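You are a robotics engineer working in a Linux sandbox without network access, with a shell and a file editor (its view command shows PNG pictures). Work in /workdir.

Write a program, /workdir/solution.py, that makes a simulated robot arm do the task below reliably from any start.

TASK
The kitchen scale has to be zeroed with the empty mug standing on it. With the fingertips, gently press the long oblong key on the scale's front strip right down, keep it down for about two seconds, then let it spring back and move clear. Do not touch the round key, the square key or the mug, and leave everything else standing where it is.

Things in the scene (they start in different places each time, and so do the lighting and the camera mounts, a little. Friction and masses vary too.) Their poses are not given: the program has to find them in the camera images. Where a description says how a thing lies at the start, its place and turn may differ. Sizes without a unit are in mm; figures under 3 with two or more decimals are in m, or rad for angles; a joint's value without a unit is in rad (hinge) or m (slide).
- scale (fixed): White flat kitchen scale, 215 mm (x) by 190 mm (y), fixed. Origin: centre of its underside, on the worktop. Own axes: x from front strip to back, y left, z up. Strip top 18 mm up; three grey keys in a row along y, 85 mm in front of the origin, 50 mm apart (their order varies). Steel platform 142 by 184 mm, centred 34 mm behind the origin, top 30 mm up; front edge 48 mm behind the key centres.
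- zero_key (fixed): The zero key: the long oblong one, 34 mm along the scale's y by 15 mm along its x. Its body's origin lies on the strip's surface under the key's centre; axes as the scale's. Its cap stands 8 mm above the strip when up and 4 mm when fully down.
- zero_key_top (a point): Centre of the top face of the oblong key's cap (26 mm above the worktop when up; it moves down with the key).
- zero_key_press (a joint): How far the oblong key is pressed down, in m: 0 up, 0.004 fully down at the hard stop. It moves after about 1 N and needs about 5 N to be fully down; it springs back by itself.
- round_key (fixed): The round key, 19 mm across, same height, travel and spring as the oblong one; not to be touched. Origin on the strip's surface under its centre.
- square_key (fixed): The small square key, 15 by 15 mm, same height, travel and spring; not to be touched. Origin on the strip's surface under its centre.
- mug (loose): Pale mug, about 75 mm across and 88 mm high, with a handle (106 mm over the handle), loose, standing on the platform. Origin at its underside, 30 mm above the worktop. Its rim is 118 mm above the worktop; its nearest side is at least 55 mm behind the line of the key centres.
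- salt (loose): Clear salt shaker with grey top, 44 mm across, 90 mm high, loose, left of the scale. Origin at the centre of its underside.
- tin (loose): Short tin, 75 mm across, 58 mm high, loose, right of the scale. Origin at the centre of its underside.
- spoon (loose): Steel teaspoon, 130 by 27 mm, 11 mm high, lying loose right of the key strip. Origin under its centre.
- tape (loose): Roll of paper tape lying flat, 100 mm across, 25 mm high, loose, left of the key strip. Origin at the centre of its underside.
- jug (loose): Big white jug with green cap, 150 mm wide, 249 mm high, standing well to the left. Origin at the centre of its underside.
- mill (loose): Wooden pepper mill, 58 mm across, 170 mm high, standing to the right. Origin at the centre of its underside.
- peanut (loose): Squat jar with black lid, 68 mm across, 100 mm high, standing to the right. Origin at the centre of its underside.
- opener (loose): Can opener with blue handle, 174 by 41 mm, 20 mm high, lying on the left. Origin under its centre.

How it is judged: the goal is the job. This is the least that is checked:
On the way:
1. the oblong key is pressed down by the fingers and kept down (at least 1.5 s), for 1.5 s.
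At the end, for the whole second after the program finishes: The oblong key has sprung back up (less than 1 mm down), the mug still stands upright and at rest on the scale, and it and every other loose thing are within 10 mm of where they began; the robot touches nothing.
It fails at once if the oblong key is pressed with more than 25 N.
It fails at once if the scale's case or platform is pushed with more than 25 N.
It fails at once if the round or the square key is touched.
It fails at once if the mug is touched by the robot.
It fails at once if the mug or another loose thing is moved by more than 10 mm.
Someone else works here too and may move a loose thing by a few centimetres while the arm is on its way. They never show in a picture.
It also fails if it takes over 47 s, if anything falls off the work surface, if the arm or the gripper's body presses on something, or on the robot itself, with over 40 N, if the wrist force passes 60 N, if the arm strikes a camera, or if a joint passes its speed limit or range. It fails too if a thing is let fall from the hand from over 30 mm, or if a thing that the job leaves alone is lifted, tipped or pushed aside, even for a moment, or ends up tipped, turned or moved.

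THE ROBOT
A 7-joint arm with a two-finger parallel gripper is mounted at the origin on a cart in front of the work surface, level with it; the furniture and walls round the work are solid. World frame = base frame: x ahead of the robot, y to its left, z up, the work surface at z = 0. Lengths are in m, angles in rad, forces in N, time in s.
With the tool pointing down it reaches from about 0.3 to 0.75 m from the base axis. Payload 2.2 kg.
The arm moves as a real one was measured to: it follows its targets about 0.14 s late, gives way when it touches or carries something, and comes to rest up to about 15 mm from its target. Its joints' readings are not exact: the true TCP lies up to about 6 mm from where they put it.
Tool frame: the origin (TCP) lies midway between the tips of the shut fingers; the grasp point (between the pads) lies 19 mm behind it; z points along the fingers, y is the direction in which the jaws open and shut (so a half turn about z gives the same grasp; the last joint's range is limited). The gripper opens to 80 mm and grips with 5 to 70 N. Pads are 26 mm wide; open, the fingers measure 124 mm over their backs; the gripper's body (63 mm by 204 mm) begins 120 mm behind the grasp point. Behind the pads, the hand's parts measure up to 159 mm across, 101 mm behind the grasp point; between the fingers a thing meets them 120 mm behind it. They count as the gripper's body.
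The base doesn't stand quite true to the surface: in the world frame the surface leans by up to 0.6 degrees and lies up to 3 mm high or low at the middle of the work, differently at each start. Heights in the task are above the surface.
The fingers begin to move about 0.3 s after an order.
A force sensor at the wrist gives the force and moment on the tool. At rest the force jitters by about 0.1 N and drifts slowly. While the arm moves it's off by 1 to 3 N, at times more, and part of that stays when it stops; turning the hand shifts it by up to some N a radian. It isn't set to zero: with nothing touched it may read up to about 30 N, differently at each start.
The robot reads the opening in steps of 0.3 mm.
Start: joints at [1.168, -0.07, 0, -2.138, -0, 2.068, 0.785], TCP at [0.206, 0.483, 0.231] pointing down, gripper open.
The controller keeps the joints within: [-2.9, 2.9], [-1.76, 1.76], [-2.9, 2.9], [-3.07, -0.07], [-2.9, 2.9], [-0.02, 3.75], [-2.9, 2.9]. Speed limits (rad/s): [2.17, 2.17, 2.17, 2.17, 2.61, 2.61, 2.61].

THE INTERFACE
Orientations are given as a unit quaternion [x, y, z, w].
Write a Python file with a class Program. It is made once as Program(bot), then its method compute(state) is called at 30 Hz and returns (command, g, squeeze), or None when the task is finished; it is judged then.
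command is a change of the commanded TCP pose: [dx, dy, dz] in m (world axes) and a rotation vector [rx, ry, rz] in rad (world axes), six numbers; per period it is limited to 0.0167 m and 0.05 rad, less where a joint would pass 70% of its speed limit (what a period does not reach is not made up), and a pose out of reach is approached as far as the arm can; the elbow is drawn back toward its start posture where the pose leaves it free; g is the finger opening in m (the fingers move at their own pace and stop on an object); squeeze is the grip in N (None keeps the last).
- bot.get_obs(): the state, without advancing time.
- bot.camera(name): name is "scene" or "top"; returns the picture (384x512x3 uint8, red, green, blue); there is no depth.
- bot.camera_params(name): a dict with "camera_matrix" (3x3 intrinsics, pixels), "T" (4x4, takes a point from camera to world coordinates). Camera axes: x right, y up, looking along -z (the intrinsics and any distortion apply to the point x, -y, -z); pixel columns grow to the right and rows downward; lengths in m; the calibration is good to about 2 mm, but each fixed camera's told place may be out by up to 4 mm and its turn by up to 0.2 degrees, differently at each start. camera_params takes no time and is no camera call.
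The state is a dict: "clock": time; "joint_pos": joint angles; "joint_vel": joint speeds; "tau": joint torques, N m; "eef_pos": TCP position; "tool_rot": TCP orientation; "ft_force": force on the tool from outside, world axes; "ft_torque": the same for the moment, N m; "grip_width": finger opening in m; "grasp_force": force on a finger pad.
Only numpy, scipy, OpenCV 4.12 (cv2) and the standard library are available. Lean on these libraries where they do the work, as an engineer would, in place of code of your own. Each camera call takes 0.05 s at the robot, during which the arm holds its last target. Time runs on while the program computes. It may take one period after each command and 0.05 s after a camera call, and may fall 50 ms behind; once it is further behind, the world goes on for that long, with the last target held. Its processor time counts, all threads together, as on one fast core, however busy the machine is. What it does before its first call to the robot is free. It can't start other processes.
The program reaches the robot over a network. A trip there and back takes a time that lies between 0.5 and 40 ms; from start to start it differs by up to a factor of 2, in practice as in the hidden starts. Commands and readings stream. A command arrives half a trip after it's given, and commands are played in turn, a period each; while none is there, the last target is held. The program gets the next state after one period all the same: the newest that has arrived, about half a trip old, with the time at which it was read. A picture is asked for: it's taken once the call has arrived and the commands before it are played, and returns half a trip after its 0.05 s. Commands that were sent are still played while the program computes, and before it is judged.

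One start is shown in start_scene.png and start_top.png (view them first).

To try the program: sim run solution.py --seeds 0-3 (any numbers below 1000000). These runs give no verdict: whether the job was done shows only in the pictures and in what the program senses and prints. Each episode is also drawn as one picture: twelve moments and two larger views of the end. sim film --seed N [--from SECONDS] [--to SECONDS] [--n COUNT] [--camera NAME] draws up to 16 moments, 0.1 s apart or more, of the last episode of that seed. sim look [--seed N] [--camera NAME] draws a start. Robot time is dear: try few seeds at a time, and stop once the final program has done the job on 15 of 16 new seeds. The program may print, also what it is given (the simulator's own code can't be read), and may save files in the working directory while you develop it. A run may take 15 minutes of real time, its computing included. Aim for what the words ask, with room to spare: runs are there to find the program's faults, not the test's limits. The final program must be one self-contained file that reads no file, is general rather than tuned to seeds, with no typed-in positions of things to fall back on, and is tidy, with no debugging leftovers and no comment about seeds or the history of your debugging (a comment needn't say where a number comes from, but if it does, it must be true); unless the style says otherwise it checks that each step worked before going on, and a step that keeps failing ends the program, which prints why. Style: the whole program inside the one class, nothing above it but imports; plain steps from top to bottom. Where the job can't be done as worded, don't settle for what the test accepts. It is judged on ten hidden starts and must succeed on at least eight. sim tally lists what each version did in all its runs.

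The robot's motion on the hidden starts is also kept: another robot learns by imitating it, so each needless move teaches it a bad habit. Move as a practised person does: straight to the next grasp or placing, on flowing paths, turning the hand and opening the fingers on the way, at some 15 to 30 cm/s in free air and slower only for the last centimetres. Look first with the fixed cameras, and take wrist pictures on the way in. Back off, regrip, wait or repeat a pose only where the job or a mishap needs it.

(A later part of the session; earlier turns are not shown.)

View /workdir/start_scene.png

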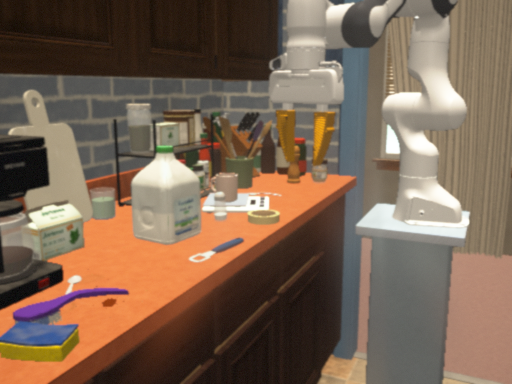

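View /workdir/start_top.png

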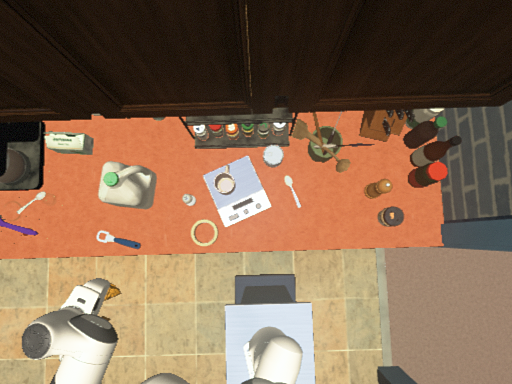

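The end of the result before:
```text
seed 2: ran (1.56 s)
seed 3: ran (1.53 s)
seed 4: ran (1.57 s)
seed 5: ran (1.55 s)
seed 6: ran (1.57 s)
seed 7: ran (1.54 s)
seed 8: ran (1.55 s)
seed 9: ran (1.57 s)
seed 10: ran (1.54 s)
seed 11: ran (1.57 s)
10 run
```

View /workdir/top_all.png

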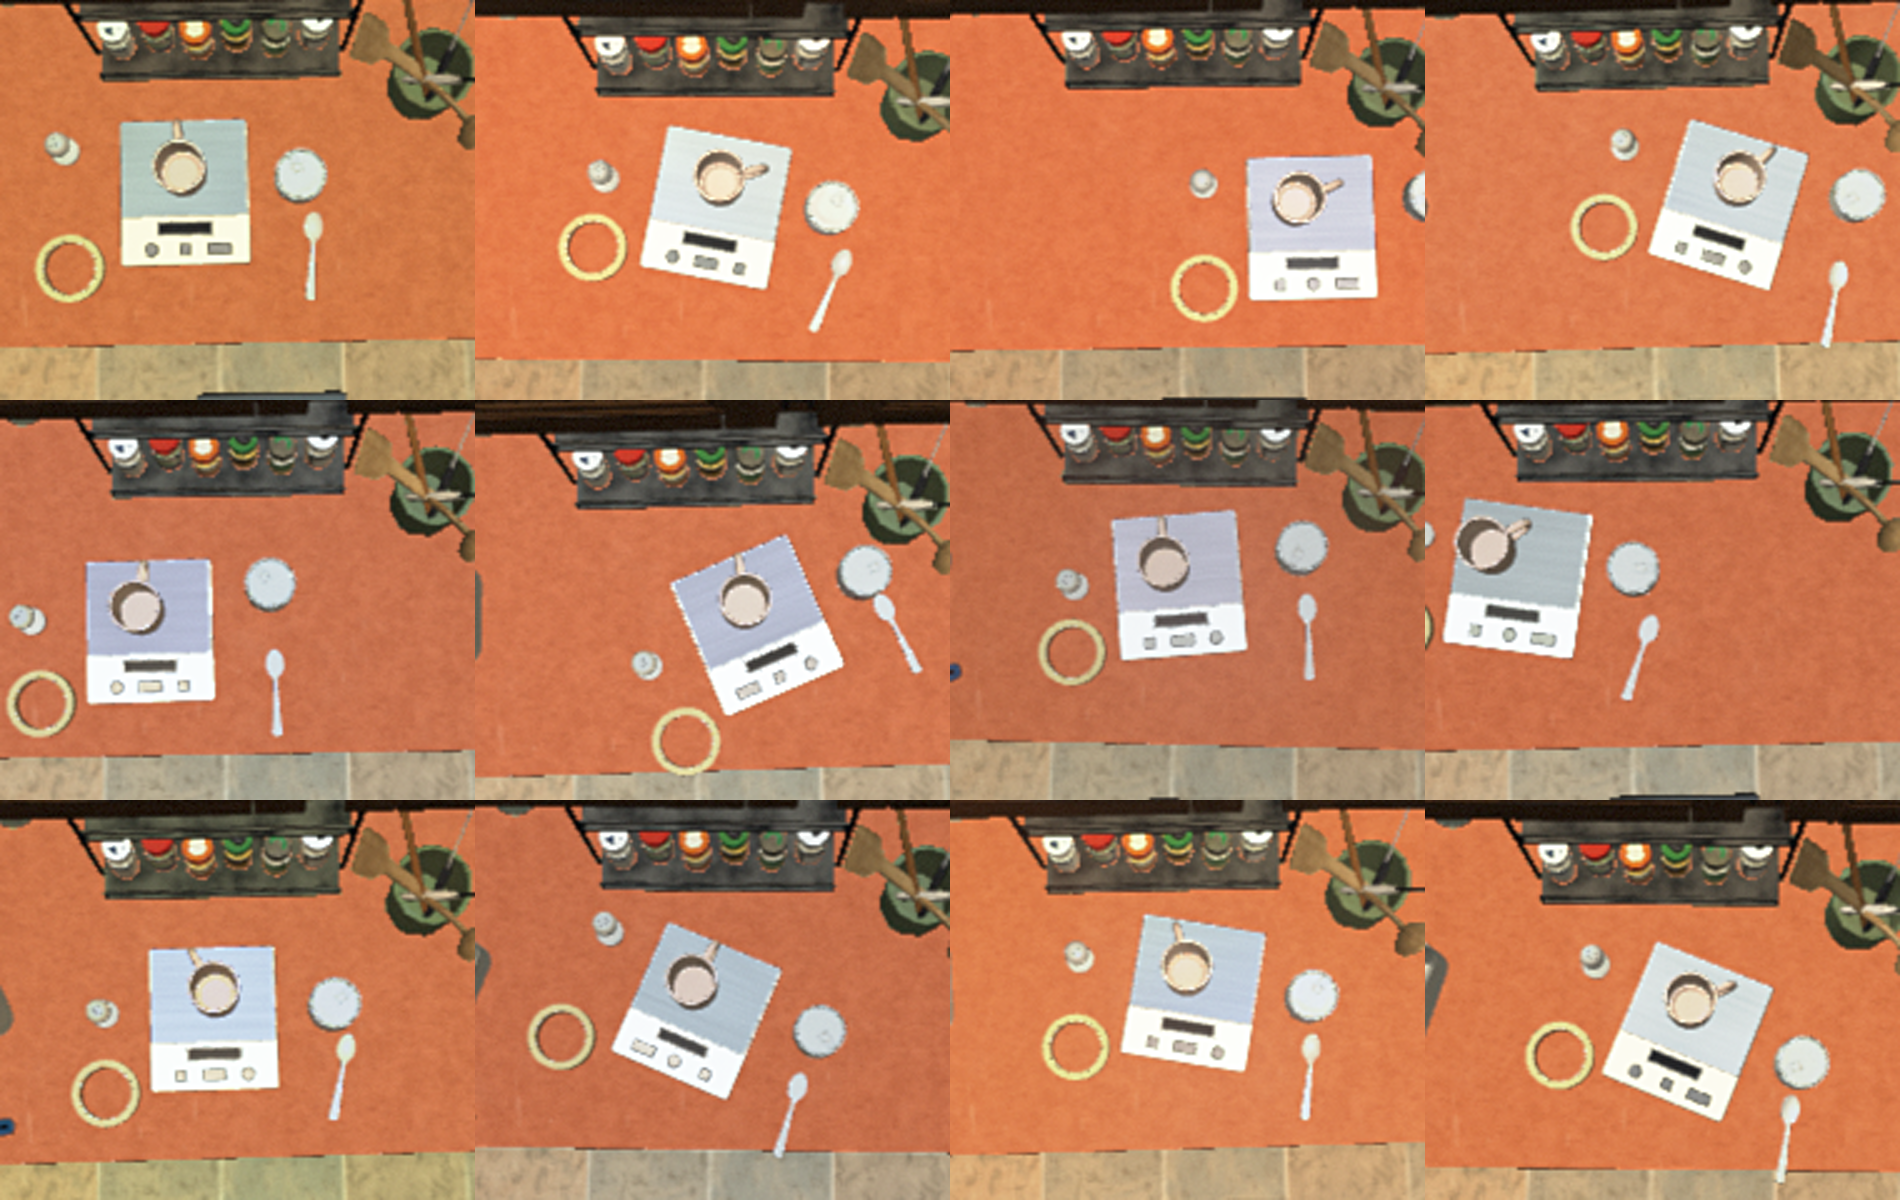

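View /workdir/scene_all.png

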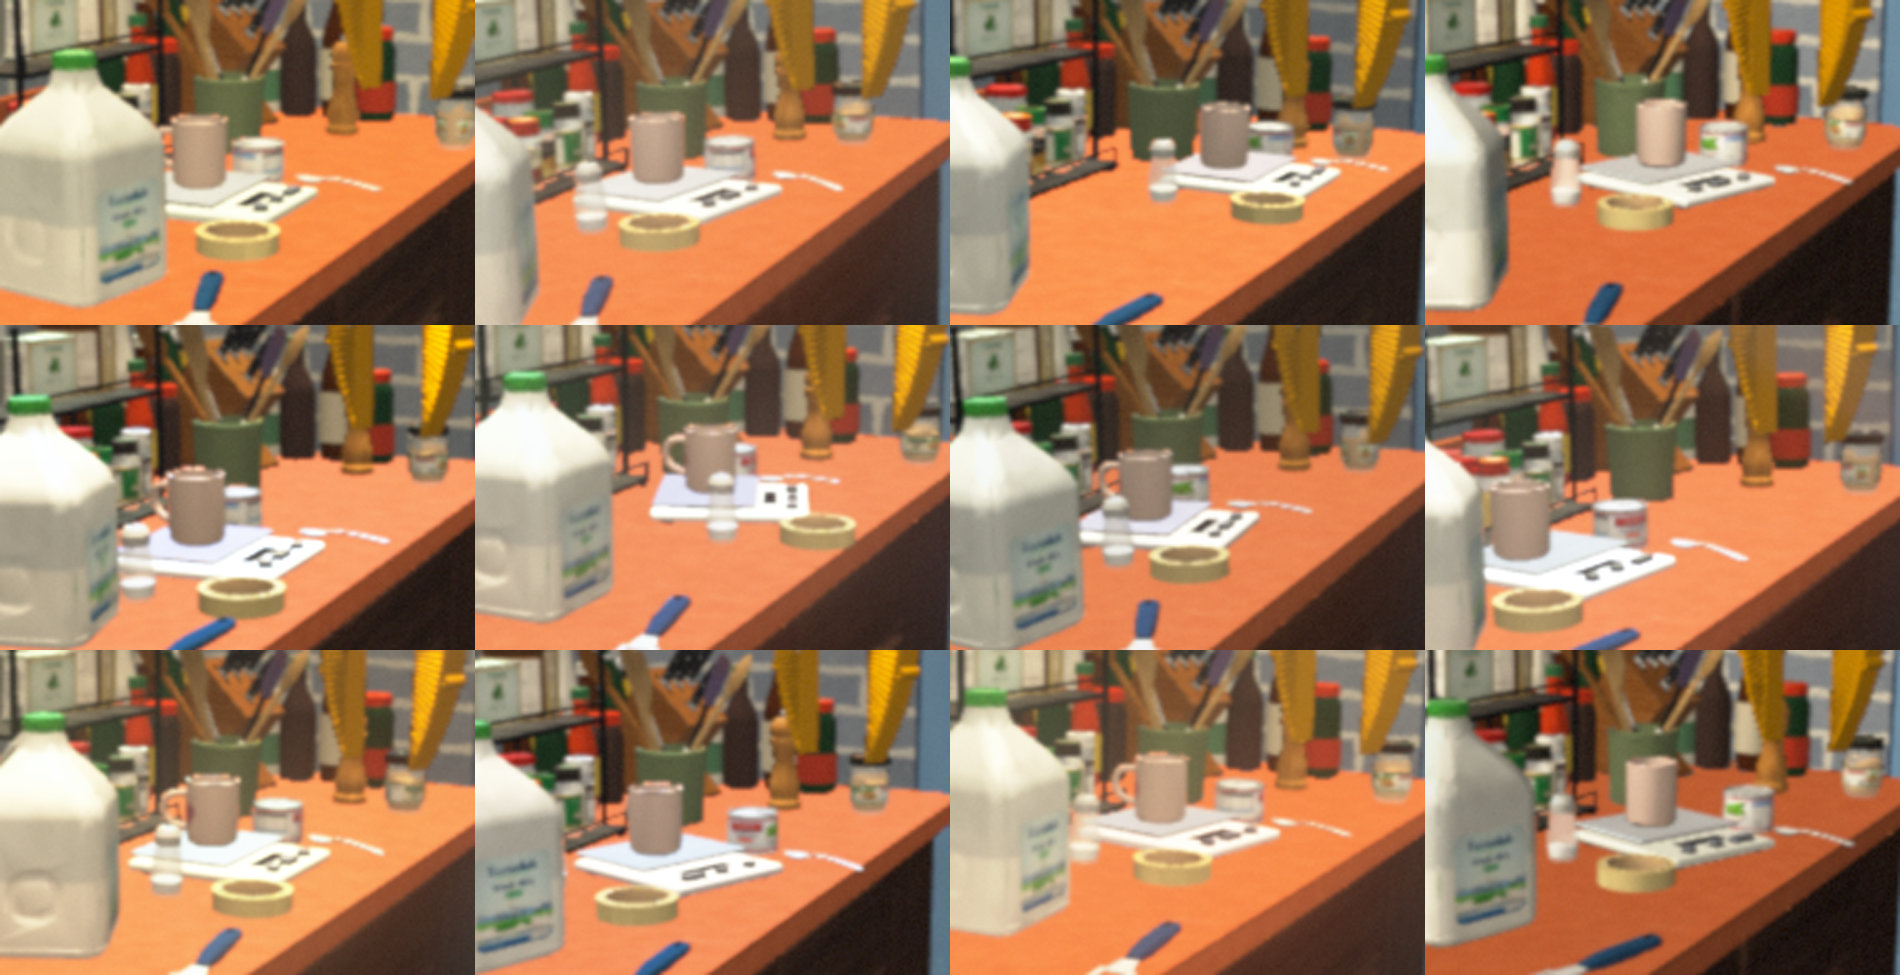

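```bash
cd /workdir; cat > solution.py <<'E'
import cv2
import numpy as np
from scipy.spatial.transform import Rotation


class Program:
    DT = 1 / 30
    KEY_TOP = 0.026
    KEY_PITCH = 0.050

    def __init__(self, bot):
        cv2.setNumThreads(1)
        self.bot = bot
        self.state = bot.get_obs()
        self.steps = self.job()

    def compute(self, state):
        self.state = state
        return next(self.steps, None)

    @staticmethod
    def project(camera, points):
        T = camera["T"]
        local = (np.asarray(points) - T[:3, 3]) @ T[:3, :3] * [1, -1, -1]
        pixels = local @ camera["camera_matrix"].T
        return pixels[..., :2] / pixels[..., 2:]

    def plan_view(self, image, camera, centre, yaw, xs, ys):
        """Resample a picture on a level grid about centre: rows along xs, columns along ys."""
        grid = np.stack(np.meshgrid(xs, ys, 0.0, indexing="ij"), -1)[:, :, 0]
        points = centre + grid @ Rotation.from_euler("z", yaw).as_matrix().T
        pixels = self.project(camera, points).astype(np.float32)
        return cv2.remap(image, pixels, None, cv2.INTER_LINEAR)

    def find_strip(self, image, camera):
        step = 0.004
        xs, ys = np.arange(0.20, 0.90, step), np.arange(-0.55, 0.55, step)
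        view = self.plan_view(image, camera, [0, 0, self.KEY_TOP], 0, xs, ys)
        half = 32
        x, y = np.mgrid[-half:half + 1, -half:half + 1] * step
        best = (-1, None, None)
        for yaw in np.radians(np.arange(-48, 49, 4)):
            u = np.cos(yaw) * x + np.sin(yaw) * y + 0.045
            v = np.abs(np.cos(yaw) * y - np.sin(yaw) * x)
            model = np.zeros_like(u, np.float32)
            model[(v < 0.095) & (u > -0.0225) & (u < 0.1925)] = 0.7
            model[(v < 0.095) & (u > -0.0225) & (u < 0.048)] = 1.0
            score = cv2.matchTemplate(view, model, cv2.TM_CCOEFF_NORMED)
            _, peak, _, (col, row) = cv2.minMaxLoc(score)
            if peak > best[0]:
                centre = [xs[row + half] - 0.045 * np.cos(yaw), ys[col + half] - 0.045 * np.sin(yaw), self.KEY_TOP]
                best = (peak, np.array(centre), yaw)
        return best

    def find_key(self):
        image = self.bot.camera("top").min(axis=2).astype(np.float32)
        camera = self.bot.camera_params("top")
        score, centre, yaw = self.find_strip(image, camera)
        xs, ys = np.arange(-14, 15) * 0.001, np.arange(-24, 25) * 0.001
        for _ in range(4):
            R = Rotation.from_euler("z", yaw).as_matrix()
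            spots, lengths = [], []
            for slot in (-1, 0, 1):
                guess = centre + R[:, 1] * slot * self.KEY_PITCH
                patch = self.plan_view(image, camera, guess, yaw, xs, ys)
                white = np.percentile(patch, 80)
                dark = 1 - patch / white
                mask = (dark > 0.4 * np.percentile(dark, 92)).astype(np.uint8)
                contours, _ = cv2.findContours(mask, cv2.RETR_EXTERNAL, cv2.CHAIN_APPROX_NONE)
                blob = cv2.convexHull(max(contours, key=cv2.contourArea))
                m = cv2.moments(blob)
                spots.append(guess + R @ [xs[0] + m["m01"] / m["m00"] * 0.001, ys[0] + m["m10"] / m["m00"] * 0.001, 0])
                lengths.append(cv2.boundingRect(blob)[2:])
            centre = np.mean(spots, axis=0)
            row = spots[2] - spots[0]
            yaw = np.arctan2(-row[0], row[1])
        print(round(score,2), centre.round(4), np.degrees(yaw).round(1), lengths, np.linalg.norm(np.diff(spots,axis=0),axis=1).round(4))
        self.dbg = (centre, yaw)
        slot = np.argmax([l[0] for l in lengths]) - 1
        return centre + slot * self.KEY_PITCH * np.array([-np.sin(yaw), np.cos(yaw), 0]), yaw

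    def job(self):
        yield
E
cat > off.py <<'E'
import pickle,glob,numpy as np,cv2,time
from solution import Program
class B:
    def __init__(s,d): s.d=d
    def get_obs(s): return s.d['obs']
    def camera(s,n): return s.d[n]
    def camera_params(s,n): return s.d[n+'_p']
T=[]
for f in sorted(glob.glob('data/*.pkl')):
    d=pickle.load(open(f,'rb'));p=Program(B(d));t=time.time();k,yaw=p.find_key();t=time.time()-t
    c,yaw=p.dbg
    v=p.plan_view(d['top'],d['top_p'],c,yaw,np.arange(60,-40,-.5)*1e-3,np.arange(110,-110,-.5)*1e-3)[...,::-1].copy()
    for s in(-1,0,1): cv2.drawMarker(v,(220+100*s,120),(0,0,255),0,8)
    T.append(v)
print(t)
cv2.imwrite('z.png',cv2.vconcat([cv2.hconcat(T[i:i+3]) for i in (0,3,6,9)]))
E
python3 off.py
```

View /workdir/z.png

```text
0.86 [0.4777 0.1392 0.026 ] 0.3 [(39, 19), (20, 21), (23, 24)] [0.0501 0.0492]
0.86 [0.4867 0.0919 0.026 ] -10.4 [(21, 21), (39, 21), (23, 23)] [0.0501 0.0496]
0.9 [ 0.4327 -0.1134  0.026 ] 0.6 [(38, 20), (23, 24), (21, 23)] [0.05   0.0492]
0.86 [ 0.4756 -0.0033  0.026 ] -18.6 [(23, 24), (38, 21), (20, 21)] [0.0489 0.0503]
0.89 [0.4441 0.1992 0.026 ] 0.1 [(22, 20), (40, 21), (24, 23)] [0.0497 0.0498]
0.86 [ 0.4721 -0.0328  0.026 ] 21.8 [(23, 24), (22, 21), (41, 21)] [0.0498 0.0495]
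0.89 [0.4961 0.0682 0.026 ] 6.2 [(25, 23), (41, 23), (22, 21)] [0.0496 0.0498]
0.86 [0.5055 0.2685 0.026 ] -8.6 [(40, 21), (23, 23), (20, 21)] [0.0494 0.0494]
0.9 [0.4634 0.0953 0.026 ] 0.5 [(23, 23), (39, 23), (19, 20)] [0.05   0.0498]
0.9 [0.4755 0.1414 0.026 ] -22.6 [(22, 22), (25, 23), (40, 23)] [0.0502 0.0494]
0.89 [0.4931 0.0547 0.026 ] -11.0 [(22, 24), (39, 21), (21, 21)] [0.0495 0.0492]
0.83 [0.4585 0.0647 0.026 ] -21.8 [(40, 21), (21, 21), (22, 22)] [0.0493 0.0498]
0.07144570350646973
```

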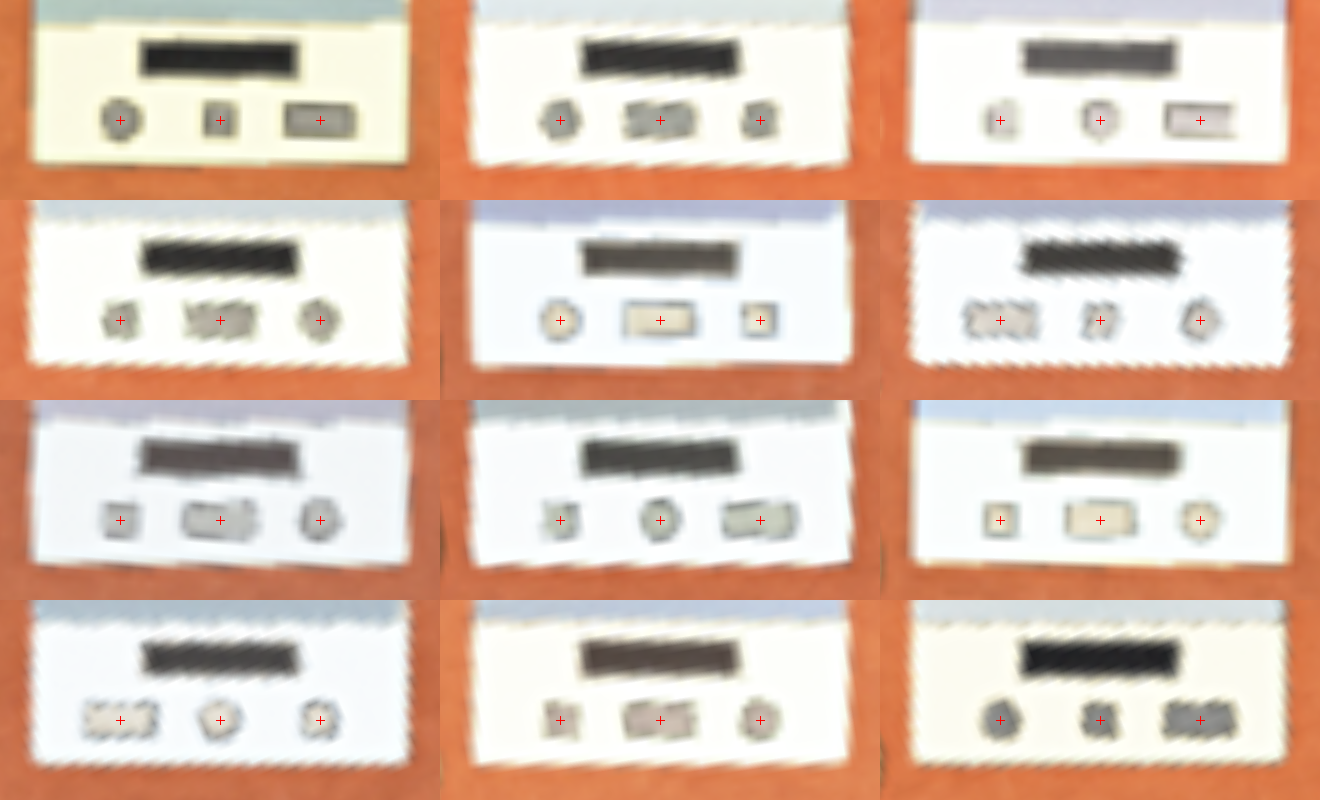

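```bash
cd /workdir; mkdir -p log; cat > exp.py <<'E'
import pickle,os
E
python3 - <<'E'
s=open('solution.py').read()
s=s[:s.index('    def job')]
s+='''    def send(self, pos, rot):
        d = pos - self.cmd_pos; r = (rot * self.cmd_rot.inv()).as_rotvec()
        self.cmd_pos, self.cmd_rot = pos.copy(), rot
        self.log.append(dict(self.state, cmd=pos.copy(), ph=self.ph, cq=rot.as_quat()))
        return np.r_[d, r], 0.0, 20

    def snap(self):
        self.pics.append((self.state, self.bot.camera("scene"), self.bot.camera("top"), self.ph))

    def job(self):
        self.log, self.pics, self.ph = [], [], 0
        key, yaw = self.find_key()
        self.snap()
        p0 = self.cmd_pos = self.state["eef_pos"].copy()
        r0 = self.cmd_rot = Rotation.from_quat(self.state["tool_rot"])
        r1 = Rotation.from_euler("xz", [np.pi, yaw])
        hover = key + [0, 0, 0.03]
        c = [p0, p0 + (hover - p0) * [0.6, 0.6, 0], np.r_[hover[:2], 0.2], hover]
        N = 90
        for i in range(1, N + 1):
            t = i / N; s = t**3 * (10 - 15 * t + 6 * t * t)
            p = (1-s)**3*c[0] + 3*s*(1-s)**2*c[1] + 3*s*s*(1-s)*c[2] + s**3*c[3]
            yield self.send(p, Rotation.from_rotvec((r1 * r0.inv()).as_rotvec() * min(1, s / 0.9)) * r0)
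        self.ph = 1
        for i in range(20): yield self.send(hover, r1)
        self.snap(); self.ph = 2
        for i in range(30): yield self.send(self.cmd_pos + 0.08 * (hover - self.state["eef_pos"]), r1)
        self.snap(); self.ph = 3
        f0 = np.mean([l["ft_force"] for l in self.log[-8:]], axis=0)
        for i in range(200):
            f = self.state["ft_force"] - f0
            if f[2] > 11: break
            d = 0.08 * (hover - self.state["eef_pos"]) * (f[2] < 2); d[2] = -0.012 / 30
            yield self.send(self.cmd_pos + d, r1)
        self.ph = 4
        for i in range(30): yield self.send(self.cmd_pos, r1)
        self.snap(); self.ph = 5
        for i in range(45): yield self.send(self.cmd_pos + [0, 0, 0.001], r1)
        pickle.dump(dict(log=self.log, pics=self.pics, key=key, yaw=yaw, dbg=self.dbg, sp=self.bot.camera_params("scene"), tp=self.bot.camera_params("top")), open("log/%03d.pkl" % len(os.listdir("log")), "wb"))
'''
open('exp.py','a').write(s)
E
sim run exp.py --seeds 5-7; ls pics
```

```text
seed 5: ran (13.43 s)
  peaks (forces smoothed over 0.04 s; joint_speed as a share of its limit): {'wrist_N': 12.84, 'joint_speed': 0.18}
  printed:
    0.89 [0.4441 0.1992 0.026 ] 0.1 [(22, 20), (40, 21), (24, 23)] [0.0497 0.0498]
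seed 6: ran (13.42 s)
  peaks (forces smoothed over 0.04 s; joint_speed as a share of its limit): {'wrist_N': 13.07, 'joint_speed': 0.24}
  printed:
    0.89 [0.4961 0.0682 0.026 ] 6.2 [(25, 23), (41, 23), (22, 21)] [0.0496 0.0498]
seed 7: ran (13.64 s)
  peaks (forces smoothed over 0.04 s; joint_speed as a share of its limit): {'wrist_N': 12.94, 'joint_speed': 0.19}
  printed:
    0.86 [0.5055 0.2685 0.026 ] -8.6 [(40, 21), (23, 23), (20, 21)] [0.0494 0.0494]
seed 5 drawn, picture: /workdir/pics/film_15_5.png
seed 6 drawn, picture: /workdir/pics/film_15_6.png
seed 7 drawn, picture: /workdir/pics/film_15_7.png
3 run
film_15_5.png
film_15_6.png
film_15_7.png
look_1.png
look_2.png
```

View /workdir/pics/film_15_7.png

```bash
cd /workdir; python3 -c "import matplotlib; print('mpl')"; cat > an.py <<'E'
import pickle,glob,numpy as np,cv2
from solution import Program as P
from scipy.spatial.transform import Rotation as R
np.set_printoptions(precision=1,suppress=True,linewidth=200,floatmode='fixed')
T=[]
for n,f in enumerate(sorted(glob.glob('log/*.pkl'))):
    d=pickle.load(open(f,'rb'));L=d['log'];k=d['key'];print(f,k*1e3)
    f0=L[0]['ft_force']
    for i,l in enumerate(L):
        if i%(6 if n==0 else 12)==0 or (n==0 and l['ph']==3 and i%2==0 and l['eef_pos'][2]<k[2]+.008): print(i,l['ph'],'%.2f'%l['clock'],(l['cmd']-k)*1e3,(l['eef_pos']-k)*1e3,l['ft_force']-f0,np.degrees((R.from_quat(l['tool_rot'])*R.from_quat(l['cq']).inv()).as_rotvec()))
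    row=[]
    for st,im,top,ph in d['pics'][2:]:
        u=P.project(d['sp'],k).round().astype(int);o=u-[30,45]
        v=cv2.resize(im[o[1]:o[1]+60,o[0]:o[0]+60,::-1],None,fx=8,fy=8,interpolation=cv2.INTER_CUBIC)
        for p,c in((k,(0,0,255)),(st['eef_pos'],(255,0,0))):
            cv2.drawMarker(v,tuple(((P.project(d['sp'],p)-o+.5)*8).astype(int).tolist()),c,0,10)
        row.append(v)
    T.append(cv2.vconcat(row))
cv2.imwrite('z.png',cv2.hconcat(T))
E
python3 an.py
```

View /workdir/z.png

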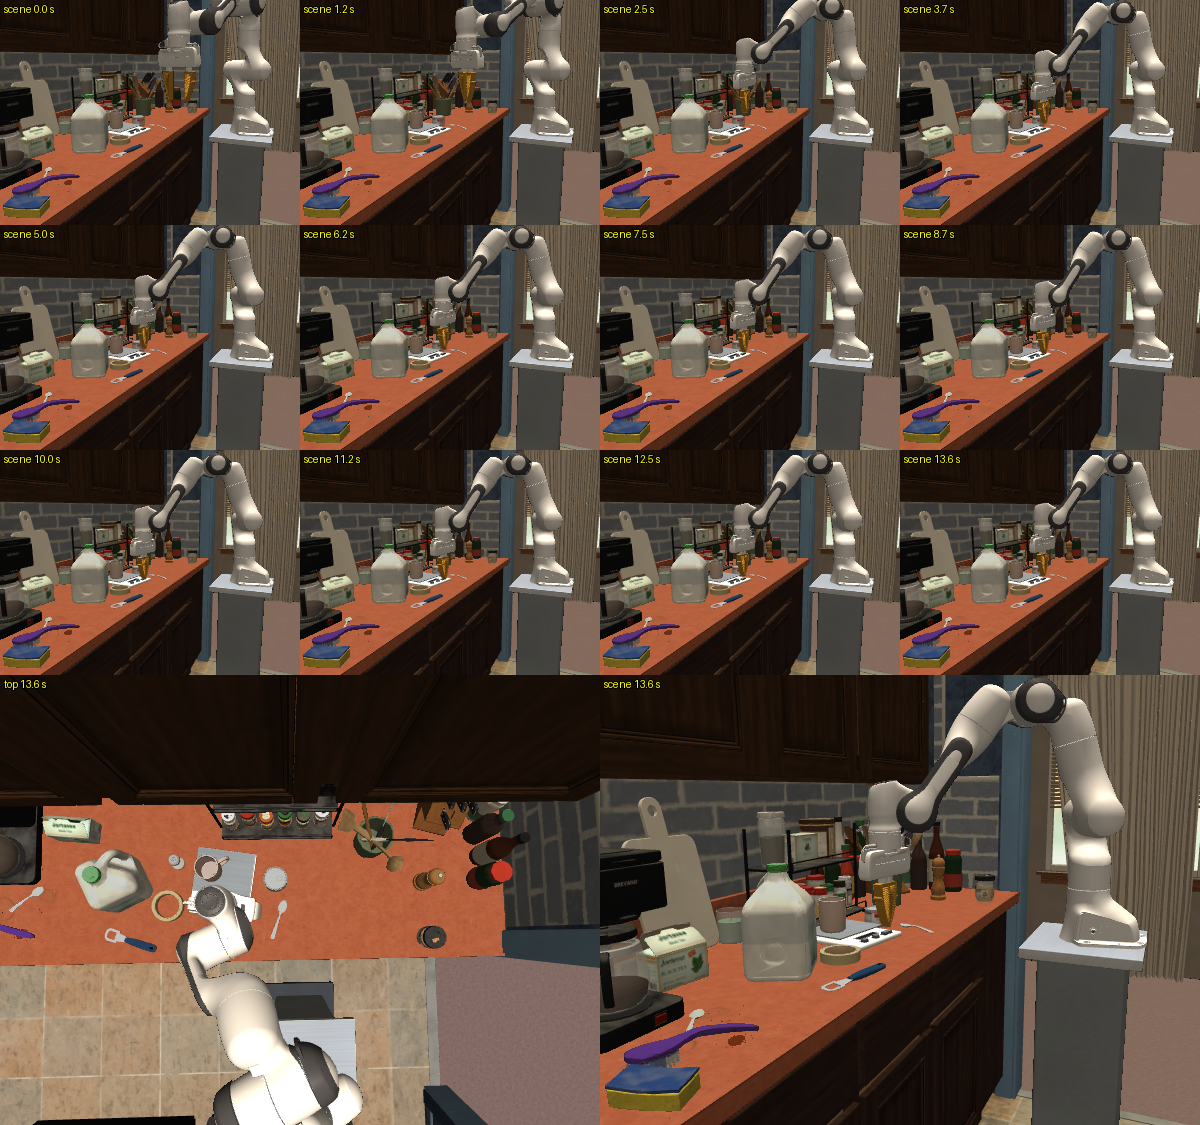

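```text
log/000.pkl [444.1 199.2  26.0]
0 0 0.00 [-237.8  283.7  204.9] [-237.8  283.7  204.9] [0.0 0.0 0.0] [-0.0  0.0  0.0]
6 0 0.43 [-236.0  281.6  204.9] [-237.8  283.7  204.9] [-0.1  0.2 -0.0] [-0.0  0.0  0.3]
12 0 0.63 [-227.6  271.6  204.9] [-235.9  282.8  204.9] [-0.3  0.1 -0.1] [-0.0  0.0  1.5]
18 0 0.83 [-209.9  250.4  204.5] [-227.4  276.7  202.4] [-0.5  0.7  0.0] [-0.2  0.2  3.6]
24 0 1.03 [-182.8  218.0  203.0] [-207.7  258.7  198.4] [-1.1  1.0  0.1] [-0.7  0.6  5.8]
30 0 1.23 [-148.7  177.4  199.2] [-179.3  226.7  197.2] [-1.6  0.9  0.4] [-0.7  1.1  7.6]
36 0 1.43 [-111.6  133.2  191.3] [-144.0  184.8  195.1] [0.0 0.1 0.1] [-0.5  1.2  9.0]
42 0 1.63 [-76.2  90.9 177.5] [-106.6  138.7  187.8] [ 0.2  1.2 -0.3] [-0.2  1.2  9.9]
48 0 1.83 [-46.2  55.1 157.1] [-72.5  94.6 175.1] [ 0.9 -0.2 -0.0] [ 0.1  1.0 10.2]
54 0 2.03 [-24.2  28.8 130.9] [-46.7  56.8 159.8] [ 1.5 -0.5  1.1] [0.7 0.6 9.9]
60 0 2.23 [-10.4  12.4 101.5] [-26.0  28.9 135.9] [ 0.6 -0.5  0.2] [0.5 0.2 9.1]
66 0 2.43 [-3.4  4.0 73.3] [-11.4  10.8 105.7] [ 0.1 -1.3 -0.1] [-0.2 -0.1  7.9]
72 0 2.63 [-0.7  0.8 50.7] [-3.8  1.7 76.2] [0.4 0.0 0.3] [-0.5 -0.1  2.9]
78 0 2.83 [-0.1  0.1 36.4] [-0.7 -1.9 52.7] [ 0.7 -0.4 -0.1] [-0.7  0.0  1.4]
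84 0 3.03 [-0.0  0.0 30.7] [ 0.1 -2.1 37.9] [ 0.7 -0.6 -0.1] [-0.8  0.1  1.0]
90 1 3.23 [ 0.0  0.0 30.0] [ 0.2 -1.9 31.7] [ 0.7 -0.4  0.1] [-0.9  0.1  0.9]
96 1 3.43 [ 0.0  0.0 30.0] [ 0.3 -1.8 31.1] [ 0.2 -0.4 -0.1] [-0.8  0.1  0.9]
102 1 3.63 [ 0.0  0.0 30.0] [ 0.3 -1.6 31.0] [ 0.2 -0.3 -0.1] [-0.7  0.2  0.9]
108 1 3.83 [ 0.0  0.0 30.0] [ 0.2 -1.4 30.9] [ 0.3 -0.6 -0.2] [-0.7  0.2  0.9]
114 2 4.20 [-0.0  0.5 29.7] [ 0.1 -1.2 30.8] [ 0.2 -0.7  0.1] [-0.6  0.2  0.9]
120 2 4.40 [-0.0  0.9 29.3] [-0.1 -0.5 30.8] [ 0.7 -0.5  0.3] [-0.5  0.2  0.9]
126 2 4.60 [ 0.1  1.0 28.9] [-0.3  0.0 30.8] [ 0.5 -0.5  0.4] [-0.5  0.2  0.9]
132 2 4.80 [ 0.2  0.9 28.5] [-0.3  0.2 30.7] [ 0.6 -0.5  0.0] [-0.4  0.2  0.9]
138 2 5.00 [ 0.3  0.8 28.2] [-0.2  0.3 30.7] [ 0.5 -0.4  0.3] [-0.4  0.3  0.9]
144 3 5.37 [ 0.4  0.6 26.1] [-0.1  0.3 30.3] [ 0.6 -0.5  0.3] [-0.3  0.3  0.9]
150 3 5.57 [ 0.3  0.5 23.7] [ 0.2  0.4 29.0] [ 0.8 -0.7 -0.0] [-0.3  0.2  0.9]
156 3 5.77 [ 0.2  0.3 21.3] [ 0.3  0.3 26.3] [ 0.6 -0.3  0.1] [-0.3  0.3  0.9]
162 3 5.97 [ 0.0  0.2 18.9] [ 0.4  0.2 23.7] [ 0.4 -0.2  0.2] [-0.3  0.3  0.8]
168 3 6.17 [-0.1  0.1 16.5] [ 0.2  0.1 21.3] [ 0.6 -0.2  0.1] [-0.3  0.3  0.8]
174 3 6.37 [-0.2  0.1 14.1] [ 0.1  0.1 19.0] [ 0.6 -0.1 -0.0] [-0.3  0.3  0.8]
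180 3 6.57 [-0.2  0.0 11.7] [ 0.0  0.1 16.6] [ 0.7 -0.1  0.1] [-0.3  0.3  0.8]
186 3 6.77 [-0.2 -0.0  9.3] [ 0.0  0.1 14.2] [ 0.5 -0.5  0.2] [-0.3  0.3  0.8]
192 3 6.97 [-0.2 -0.0  6.9] [ 0.0  0.1 11.8] [ 0.5 -0.0 -0.1] [-0.3  0.3  0.8]
198 3 7.17 [-0.2 -0.1  4.5] [0.0 0.1 9.4] [ 0.1 -0.3  0.1] [-0.3  0.3  0.8]
202 3 7.30 [-0.2 -0.1  2.9] [0.0 0.1 7.8] [ 0.3 -0.5 -0.0] [-0.3  0.3  0.8]
204 3 7.37 [-0.3 -0.1  2.1] [0.0 0.1 7.0] [ 0.5 -0.3 -0.1] [-0.3  0.3  0.8]
206 3 7.43 [-0.3 -0.1  1.3] [0.0 0.1 6.2] [ 0.5 -0.4  0.2] [-0.3  0.3  0.8]
208 3 7.50 [-0.3 -0.1  0.5] [0.0 0.1 5.4] [ 0.8 -0.2  0.1] [-0.3  0.3  0.8]
210 3 7.57 [-0.3 -0.1 -0.3] [0.0 0.1 4.5] [ 0.5 -0.3  0.0] [-0.3  0.3  0.8]
212 3 7.63 [-0.3 -0.1 -1.1] [0.0 0.1 3.7] [ 0.5 -0.2  0.0] [-0.3  0.3  0.8]
214 3 7.70 [-0.3 -0.1 -1.9] [0.0 0.1 2.9] [ 0.4 -0.5 -0.0] [-0.3  0.3  0.8]
216 3 7.77 [-0.3 -0.1 -2.7] [0.0 0.1 2.1] [ 0.5 -0.2  0.1] [-0.3  0.3  0.8]
218 3 7.83 [-0.3 -0.2 -3.5] [0.0 0.1 1.3] [ 0.3 -0.2 -0.2] [-0.3  0.3  0.8]
220 3 7.90 [-0.3 -0.2 -4.3] [0.1 0.1 0.7] [ 0.1 -0.2  1.2] [-0.3  0.3  0.8]
222 3 7.97 [-0.3 -0.2 -5.1] [0.1 0.1 0.3] [ 0.1 -0.3  1.5] [-0.3  0.3  0.8]
224 3 8.03 [-0.4 -0.2 -5.9] [0.1 0.1 0.1] [-0.1 -0.4  1.7] [-0.2  0.3  0.8]
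226 3 8.10 [-0.4 -0.2 -6.7] [ 0.1  0.1 -0.0] [-0.1 -0.3  2.0] [-0.2  0.3  0.8]
228 3 8.17 [-0.4 -0.2 -7.5] [ 0.1  0.1 -0.3] [-0.3 -0.4  2.4] [-0.2  0.3  0.8]
230 3 8.23 [-0.4 -0.2 -8.3] [ 0.1  0.1 -0.7] [-0.2 -0.5  2.4] [-0.2  0.2  0.8]
232 3 8.30 [-0.4 -0.2 -9.1] [ 0.1  0.1 -1.0] [-0.3 -0.5  3.0] [-0.2  0.2  0.8]
234 3 8.37 [-0.4 -0.2 -9.9] [ 0.1  0.1 -1.4] [-0.2 -0.6  3.3] [-0.2  0.2  0.8]
236 3 8.43 [ -0.4  -0.2 -10.7] [ 0.1  0.1 -1.8] [-0.2 -0.7  3.7] [-0.2  0.2  0.8]
238 3 8.50 [ -0.4  -0.2 -11.5] [ 0.2  0.1 -2.2] [-0.3 -0.6  3.9] [-0.2  0.2  0.8]
240 3 8.57 [ -0.4  -0.2 -12.3] [ 0.2  0.2 -2.5] [-0.3 -0.7  4.2] [-0.2  0.2  0.8]
242 3 8.63 [ -0.4  -0.2 -13.1] [ 0.2  0.2 -2.9] [-0.5 -0.7  4.4] [-0.1  0.2  0.8]
244 3 8.70 [ -0.4  -0.2 -13.9] [ 0.2  0.2 -3.2] [-0.4 -0.8  5.0] [-0.1  0.2  0.8]
246 3 8.77 [ -0.4  -0.2 -14.7] [ 0.2  0.2 -3.6] [-0.9 -0.9  6.0] [-0.1  0.1  0.8]
248 3 8.83 [ -0.4  -0.2 -15.5] [ 0.2  0.2 -3.6] [-1.3 -1.2  7.0] [-0.1  0.1  0.8]
250 3 8.90 [ -0.4  -0.2 -16.3] [ 0.2  0.2 -3.7] [-1.5 -1.3  7.1] [-0.1  0.1  0.8]
252 3 8.97 [ -0.4  -0.2 -17.1] [ 0.2  0.2 -3.7] [-1.7 -1.4  7.5] [-0.1  0.1  0.8]
254 3 9.03 [ -0.4  -0.2 -17.9] [ 0.3  0.2 -3.8] [-1.8 -1.5  8.0] [-0.1  0.1  0.8]
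256 3 9.10 [ -0.4  -0.2 -18.7] [ 0.3  0.2 -3.8] [-2.1 -1.5  8.7] [-0.1  0.1  0.8]
258 3 9.17 [ -0.4  -0.2 -19.5] [ 0.3  0.2 -3.9] [-2.1 -1.3  9.4] [-0.1  0.1  0.8]
260 3 9.23 [ -0.4  -0.2 -20.3] [ 0.3  0.2 -4.0] [-2.2 -1.6  9.8] [-0.0  0.1  0.8]
262 3 9.30 [ -0.4  -0.2 -21.1] [ 0.3  0.2 -4.0] [-2.3 -1.7 10.5] [-0.0  0.0  0.8]
264 3 9.37 [ -0.4  -0.2 -21.9] [ 0.3  0.2 -4.1] [-2.5 -1.7 11.1] [-0.0  0.0  0.8]
270 4 9.57 [ -0.4  -0.2 -22.3] [ 0.3  0.3 -4.2] [-3.0 -1.9 12.5] [ 0.0 -0.0  0.7]
276 4 9.77 [ -0.4  -0.2 -22.3] [ 0.3  0.3 -4.2] [-3.0 -2.0 12.4] [ 0.0 -0.0  0.7]
282 4 9.97 [ -0.4  -0.2 -22.3] [ 0.3  0.3 -4.2] [-2.9 -2.2 12.5] [ 0.0 -0.0  0.7]
288 4 10.17 [ -0.4  -0.2 -22.3] [ 0.3  0.3 -4.2] [-2.9 -2.1 12.4] [0.1 0.0 0.7]
294 4 10.37 [ -0.4  -0.2 -22.3] [ 0.3  0.3 -4.2] [-2.8 -2.1 12.4] [0.1 0.0 0.7]
300 5 10.73 [ -0.4  -0.2 -17.3] [ 0.3  0.3 -4.2] [-2.8 -2.1 12.6] [0.1 0.0 0.7]
306 5 10.93 [ -0.4  -0.2 -11.3] [ 0.3  0.3 -4.2] [-2.9 -2.1 12.5] [0.1 0.0 0.7]
312 5 11.13 [-0.4 -0.2 -5.3] [ 0.5  0.3 -4.0] [-3.0 -2.3 10.3] [ 0.1 -0.0  0.7]
318 5 11.33 [-0.4 -0.2  0.7] [ 0.3  0.3 -3.6] [-1.3 -1.8  6.1] [0.1 0.0 0.7]
324 5 11.53 [-0.4 -0.2  6.7] [ 0.2  0.3 -2.5] [-0.7 -1.3  4.0] [0.1 0.0 0.7]
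330 5 11.73 [-0.4 -0.2 12.7] [0.2 0.3 0.7] [-0.0 -0.9  1.3] [0.1 0.1 0.7]
336 5 11.93 [-0.4 -0.2 18.7] [0.2 1.1 3.7] [ 0.5 -0.4 -0.3] [0.2 0.0 0.7]
log/001.pkl [496.1  68.2  26.0]
0 0 0.00 [-289.8  414.8  204.9] [-289.8  414.8  204.9] [0.0 0.0 0.0] [-0.0  0.0  0.0]
12 0 0.65 [-277.4  397.0  204.9] [-287.7  413.6  204.7] [-0.4  0.2  0.4] [-0.0  0.0  1.3]
24 0 1.05 [-222.7  318.8  203.0] [-255.2  378.3  197.7] [-0.6  1.1 -0.4] [-0.8  0.8  4.1]
36 0 1.45 [-136.0  194.7  191.3] [-175.8  268.9  196.2] [1.0 1.0 0.3] [-0.8  1.0  6.9]
48 0 1.85 [-56.3  80.6 157.1] [-91.9 137.2 178.2] [ 0.0 -0.5  0.8] [0.2 0.7 8.1]
60 0 2.25 [-12.6  18.1 101.5] [-35.0  41.0 137.0] [ 0.1 -1.2  0.2] [ 0.2 -0.3  8.7]
72 0 2.65 [-0.9  1.2 50.7] [-11.9   3.8  75.6] [ 0.1 -1.0  0.7] [-0.2 -0.0  2.9]
84 0 3.05 [-0.0  0.0 30.7] [-7.1 -1.5 37.0] [ 0.2 -0.0  0.1] [-0.6  0.2  0.6]
96 1 3.45 [ 0.0  0.0 30.0] [-6.6 -1.4 30.0] [ 0.2 -0.5  0.1] [-0.6  0.3  0.5]
108 1 3.85 [ 0.0  0.0 30.0] [-6.2 -0.4 29.9] [ 0.0 -0.5 -0.3] [-0.3  0.3  0.5]
120 2 4.43 [ 5.0 -0.1 30.0] [-4.3  0.6 30.8] [ 0.1 -0.3  0.1] [-0.1  0.2  0.4]
132 2 4.83 [ 6.5 -0.7 28.9] [-0.2  0.4 30.5] [-0.1 -0.3 -0.2] [0.0 0.1 0.3]
144 3 5.42 [ 6.4 -1.2 27.0] [ 0.3  0.6 29.5] [-0.3 -0.3  0.3] [0.2 0.2 0.2]
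156 3 5.83 [ 6.5 -1.8 22.2] [-0.2  0.4 26.2] [-0.2 -0.5  0.1] [0.3 0.3 0.2]
168 3 6.22 [ 6.5 -2.0 17.4] [ 0.1  0.2 21.1] [ 0.2 -0.3  0.3] [0.3 0.3 0.1]
180 3 6.62 [ 6.3 -2.2 12.6] [ 0.3  0.2 16.5] [-0.0 -0.6 -0.1] [0.3 0.3 0.1]
192 3 7.03 [ 5.9 -2.5  7.8] [ 0.5  0.2 11.8] [-0.2 -0.3  0.3] [0.4 0.3 0.0]
204 3 7.42 [ 5.3 -2.7  3.0] [0.6 0.2 7.1] [ 0.3 -0.0  0.3] [0.4 0.4 0.0]
216 3 7.83 [ 4.7 -2.8 -1.8] [0.8 0.1 2.8] [-0.1 -0.3  1.5] [0.4 0.4 0.0]
228 3 8.22 [ 4.4 -2.9 -6.6] [0.8 0.1 1.1] [-1.0 -0.4  3.1] [0.4 0.4 0.1]
240 3 8.62 [  4.4  -2.9 -11.4] [ 0.9  0.1 -1.0] [-1.7 -0.4  5.2] [0.4 0.4 0.2]
252 3 9.03 [  4.4  -2.9 -16.2] [ 1.0  0.1 -1.6] [-2.9 -0.4  8.6] [0.5 0.3 0.2]
264 4 9.43 [  4.4  -2.9 -20.2] [ 1.1  0.2 -1.9] [-4.1 -1.0 11.5] [0.5 0.3 0.2]
276 4 9.82 [  4.4  -2.9 -20.2] [ 1.1  0.1 -1.9] [-4.3 -1.1 12.1] [0.5 0.3 0.3]
288 4 10.22 [  4.4  -2.9 -20.2] [ 1.1  0.1 -2.0] [-4.5 -1.0 12.4] [0.5 0.3 0.4]
300 5 10.81 [  4.4  -2.9 -12.2] [ 1.1  0.1 -2.0] [-4.6 -0.8 12.4] [0.5 0.3 0.4]
312 5 11.21 [ 4.4 -2.9 -0.2] [ 1.3  0.1 -1.6] [-4.3 -0.9  9.0] [0.5 0.3 0.5]
324 5 11.61 [ 4.4 -2.9 11.8] [1.3 0.1 0.8] [-1.8 -0.3  3.2] [0.5 0.3 0.6]
336 5 12.01 [ 4.4 -2.9 23.8] [5.1 0.3 7.9] [-0.2 -0.3  0.0] [0.5 0.0 0.6]
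log/002.pkl [498.0 219.0  26.0]
0 0 0.00 [-291.7  263.9  204.9] [-291.7  263.9  204.9] [0.0 0.0 0.0] [-0.0  0.0  0.0]
12 0 0.62 [-279.2  252.6  204.9] [-289.6  263.0  204.9] [-0.5  0.1 -0.4] [0.0 0.0 1.7]
24 0 1.02 [-224.2  202.8  203.0] [-255.7  240.2  199.4] [-1.1 -0.0 -0.3] [-0.5  0.5  6.5]
36 0 1.43 [-137.0  123.9  191.3] [-178.3  171.4  194.8] [ 0.2 -0.6 -0.5] [-0.3  1.1 10.1]
48 0 1.82 [-56.7  51.3 157.1] [-93.9  85.0 180.0] [-0.3 -1.3  1.1] [ 0.6  0.6 11.5]
60 0 2.23 [-12.7  11.5 101.5] [-32.5  22.5 133.8] [-0.2 -1.3  0.1] [-0.3 -0.2 10.4]
72 0 2.62 [-0.9  0.8 50.7] [-6.9 -0.4 74.7] [ 0.1 -1.0  0.3] [-0.7 -0.1  3.1]
84 0 3.02 [-0.0  0.0 30.7] [-1.4 -3.5 36.8] [-0.2 -0.5 -0.2] [-0.9  0.1  1.3]
96 1 3.42 [ 0.0  0.0 30.0] [-1.4 -2.6 30.2] [-0.1 -0.4  0.4] [-0.7  0.2  1.2]
108 1 3.83 [ 0.0  0.0 30.0] [-1.8 -1.3 29.7] [-0.2 -0.5 -0.3] [-0.4  0.3  1.0]
120 2 4.38 [ 1.8  0.5 30.6] [-2.2 -0.1 29.3] [-0.1 -0.4 -0.1] [-0.1  0.4  0.9]
132 2 4.78 [ 4.0  0.5 31.4] [-2.2  0.0 29.0] [-0.1 -0.4  0.1] [0.1 0.5 0.7]
144 3 5.35 [ 5.3  0.1 29.9] [-0.4  0.7 30.1] [-0.5 -0.6  0.0] [0.4 0.4 0.6]
156 3 5.75 [ 5.8 -0.5 25.1] [-0.4  0.3 28.8] [-0.1 -0.3  0.5] [0.4 0.5 0.6]
168 3 6.15 [ 5.9 -0.5 20.3] [ 0.0 -0.1 23.6] [-0.0 -0.1  0.1] [0.4 0.5 0.6]
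180 3 6.55 [ 5.8 -0.4 15.5] [ 0.2  0.0 19.0] [ 0.0 -0.3  0.5] [0.4 0.5 0.6]
192 3 6.95 [ 5.5 -0.5 10.7] [ 0.4  0.1 14.3] [-0.3 -0.5  0.2] [0.3 0.5 0.6]
204 3 7.35 [ 5.0 -0.6  5.9] [0.5 0.1 9.6] [ 0.2 -0.0  0.1] [0.3 0.5 0.6]
216 3 7.75 [ 4.4 -0.7  1.1] [0.6 0.2 4.9] [ 0.0 -0.1  0.1] [0.3 0.5 0.6]
228 3 8.15 [ 3.7 -0.9 -3.7] [0.8 0.2 2.4] [-0.9 -0.5  1.7] [0.3 0.5 0.6]
240 3 8.55 [ 3.6 -1.0 -8.5] [0.8 0.3 0.2] [-1.1 -1.1  4.0] [0.3 0.5 0.6]
252 3 8.95 [  3.6  -1.0 -13.3] [ 0.9  0.3 -1.4] [-2.2 -1.4  6.4] [0.3 0.5 0.6]
264 3 9.35 [  3.6  -1.0 -18.1] [ 1.0  0.3 -1.7] [-3.1 -1.7  9.0] [0.3 0.5 0.6]
276 4 9.75 [  3.6  -1.0 -21.3] [ 1.0  0.3 -2.0] [-4.2 -1.9 11.9] [0.3 0.4 0.6]
288 4 10.15 [  3.6  -1.0 -21.3] [ 1.0  0.3 -2.0] [-4.4 -2.2 12.0] [0.3 0.4 0.6]
300 4 10.55 [  3.6  -1.0 -21.3] [ 1.0  0.3 -2.0] [-4.3 -2.2 12.1] [0.3 0.4 0.5]
312 5 11.11 [  3.6  -1.0 -11.3] [ 1.0  0.3 -2.0] [-4.2 -2.3 12.0] [0.3 0.4 0.6]
324 5 11.51 [ 3.6 -1.0  0.7] [ 1.3  0.4 -1.4] [-3.7 -2.1  7.2] [0.3 0.4 0.6]
336 5 11.91 [ 3.6 -1.0 12.7] [1.6 0.6 1.7] [-1.5 -0.8  2.1] [0.3 0.3 0.6]
Traceback (most recent call last):
  File "<string>", line 1, in <module>
    import matplotlib; print('mpl')
    ^^^^^^^^^^^^^^^^^
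ModuleNotFoundError: No module named 'matplotlib'
```

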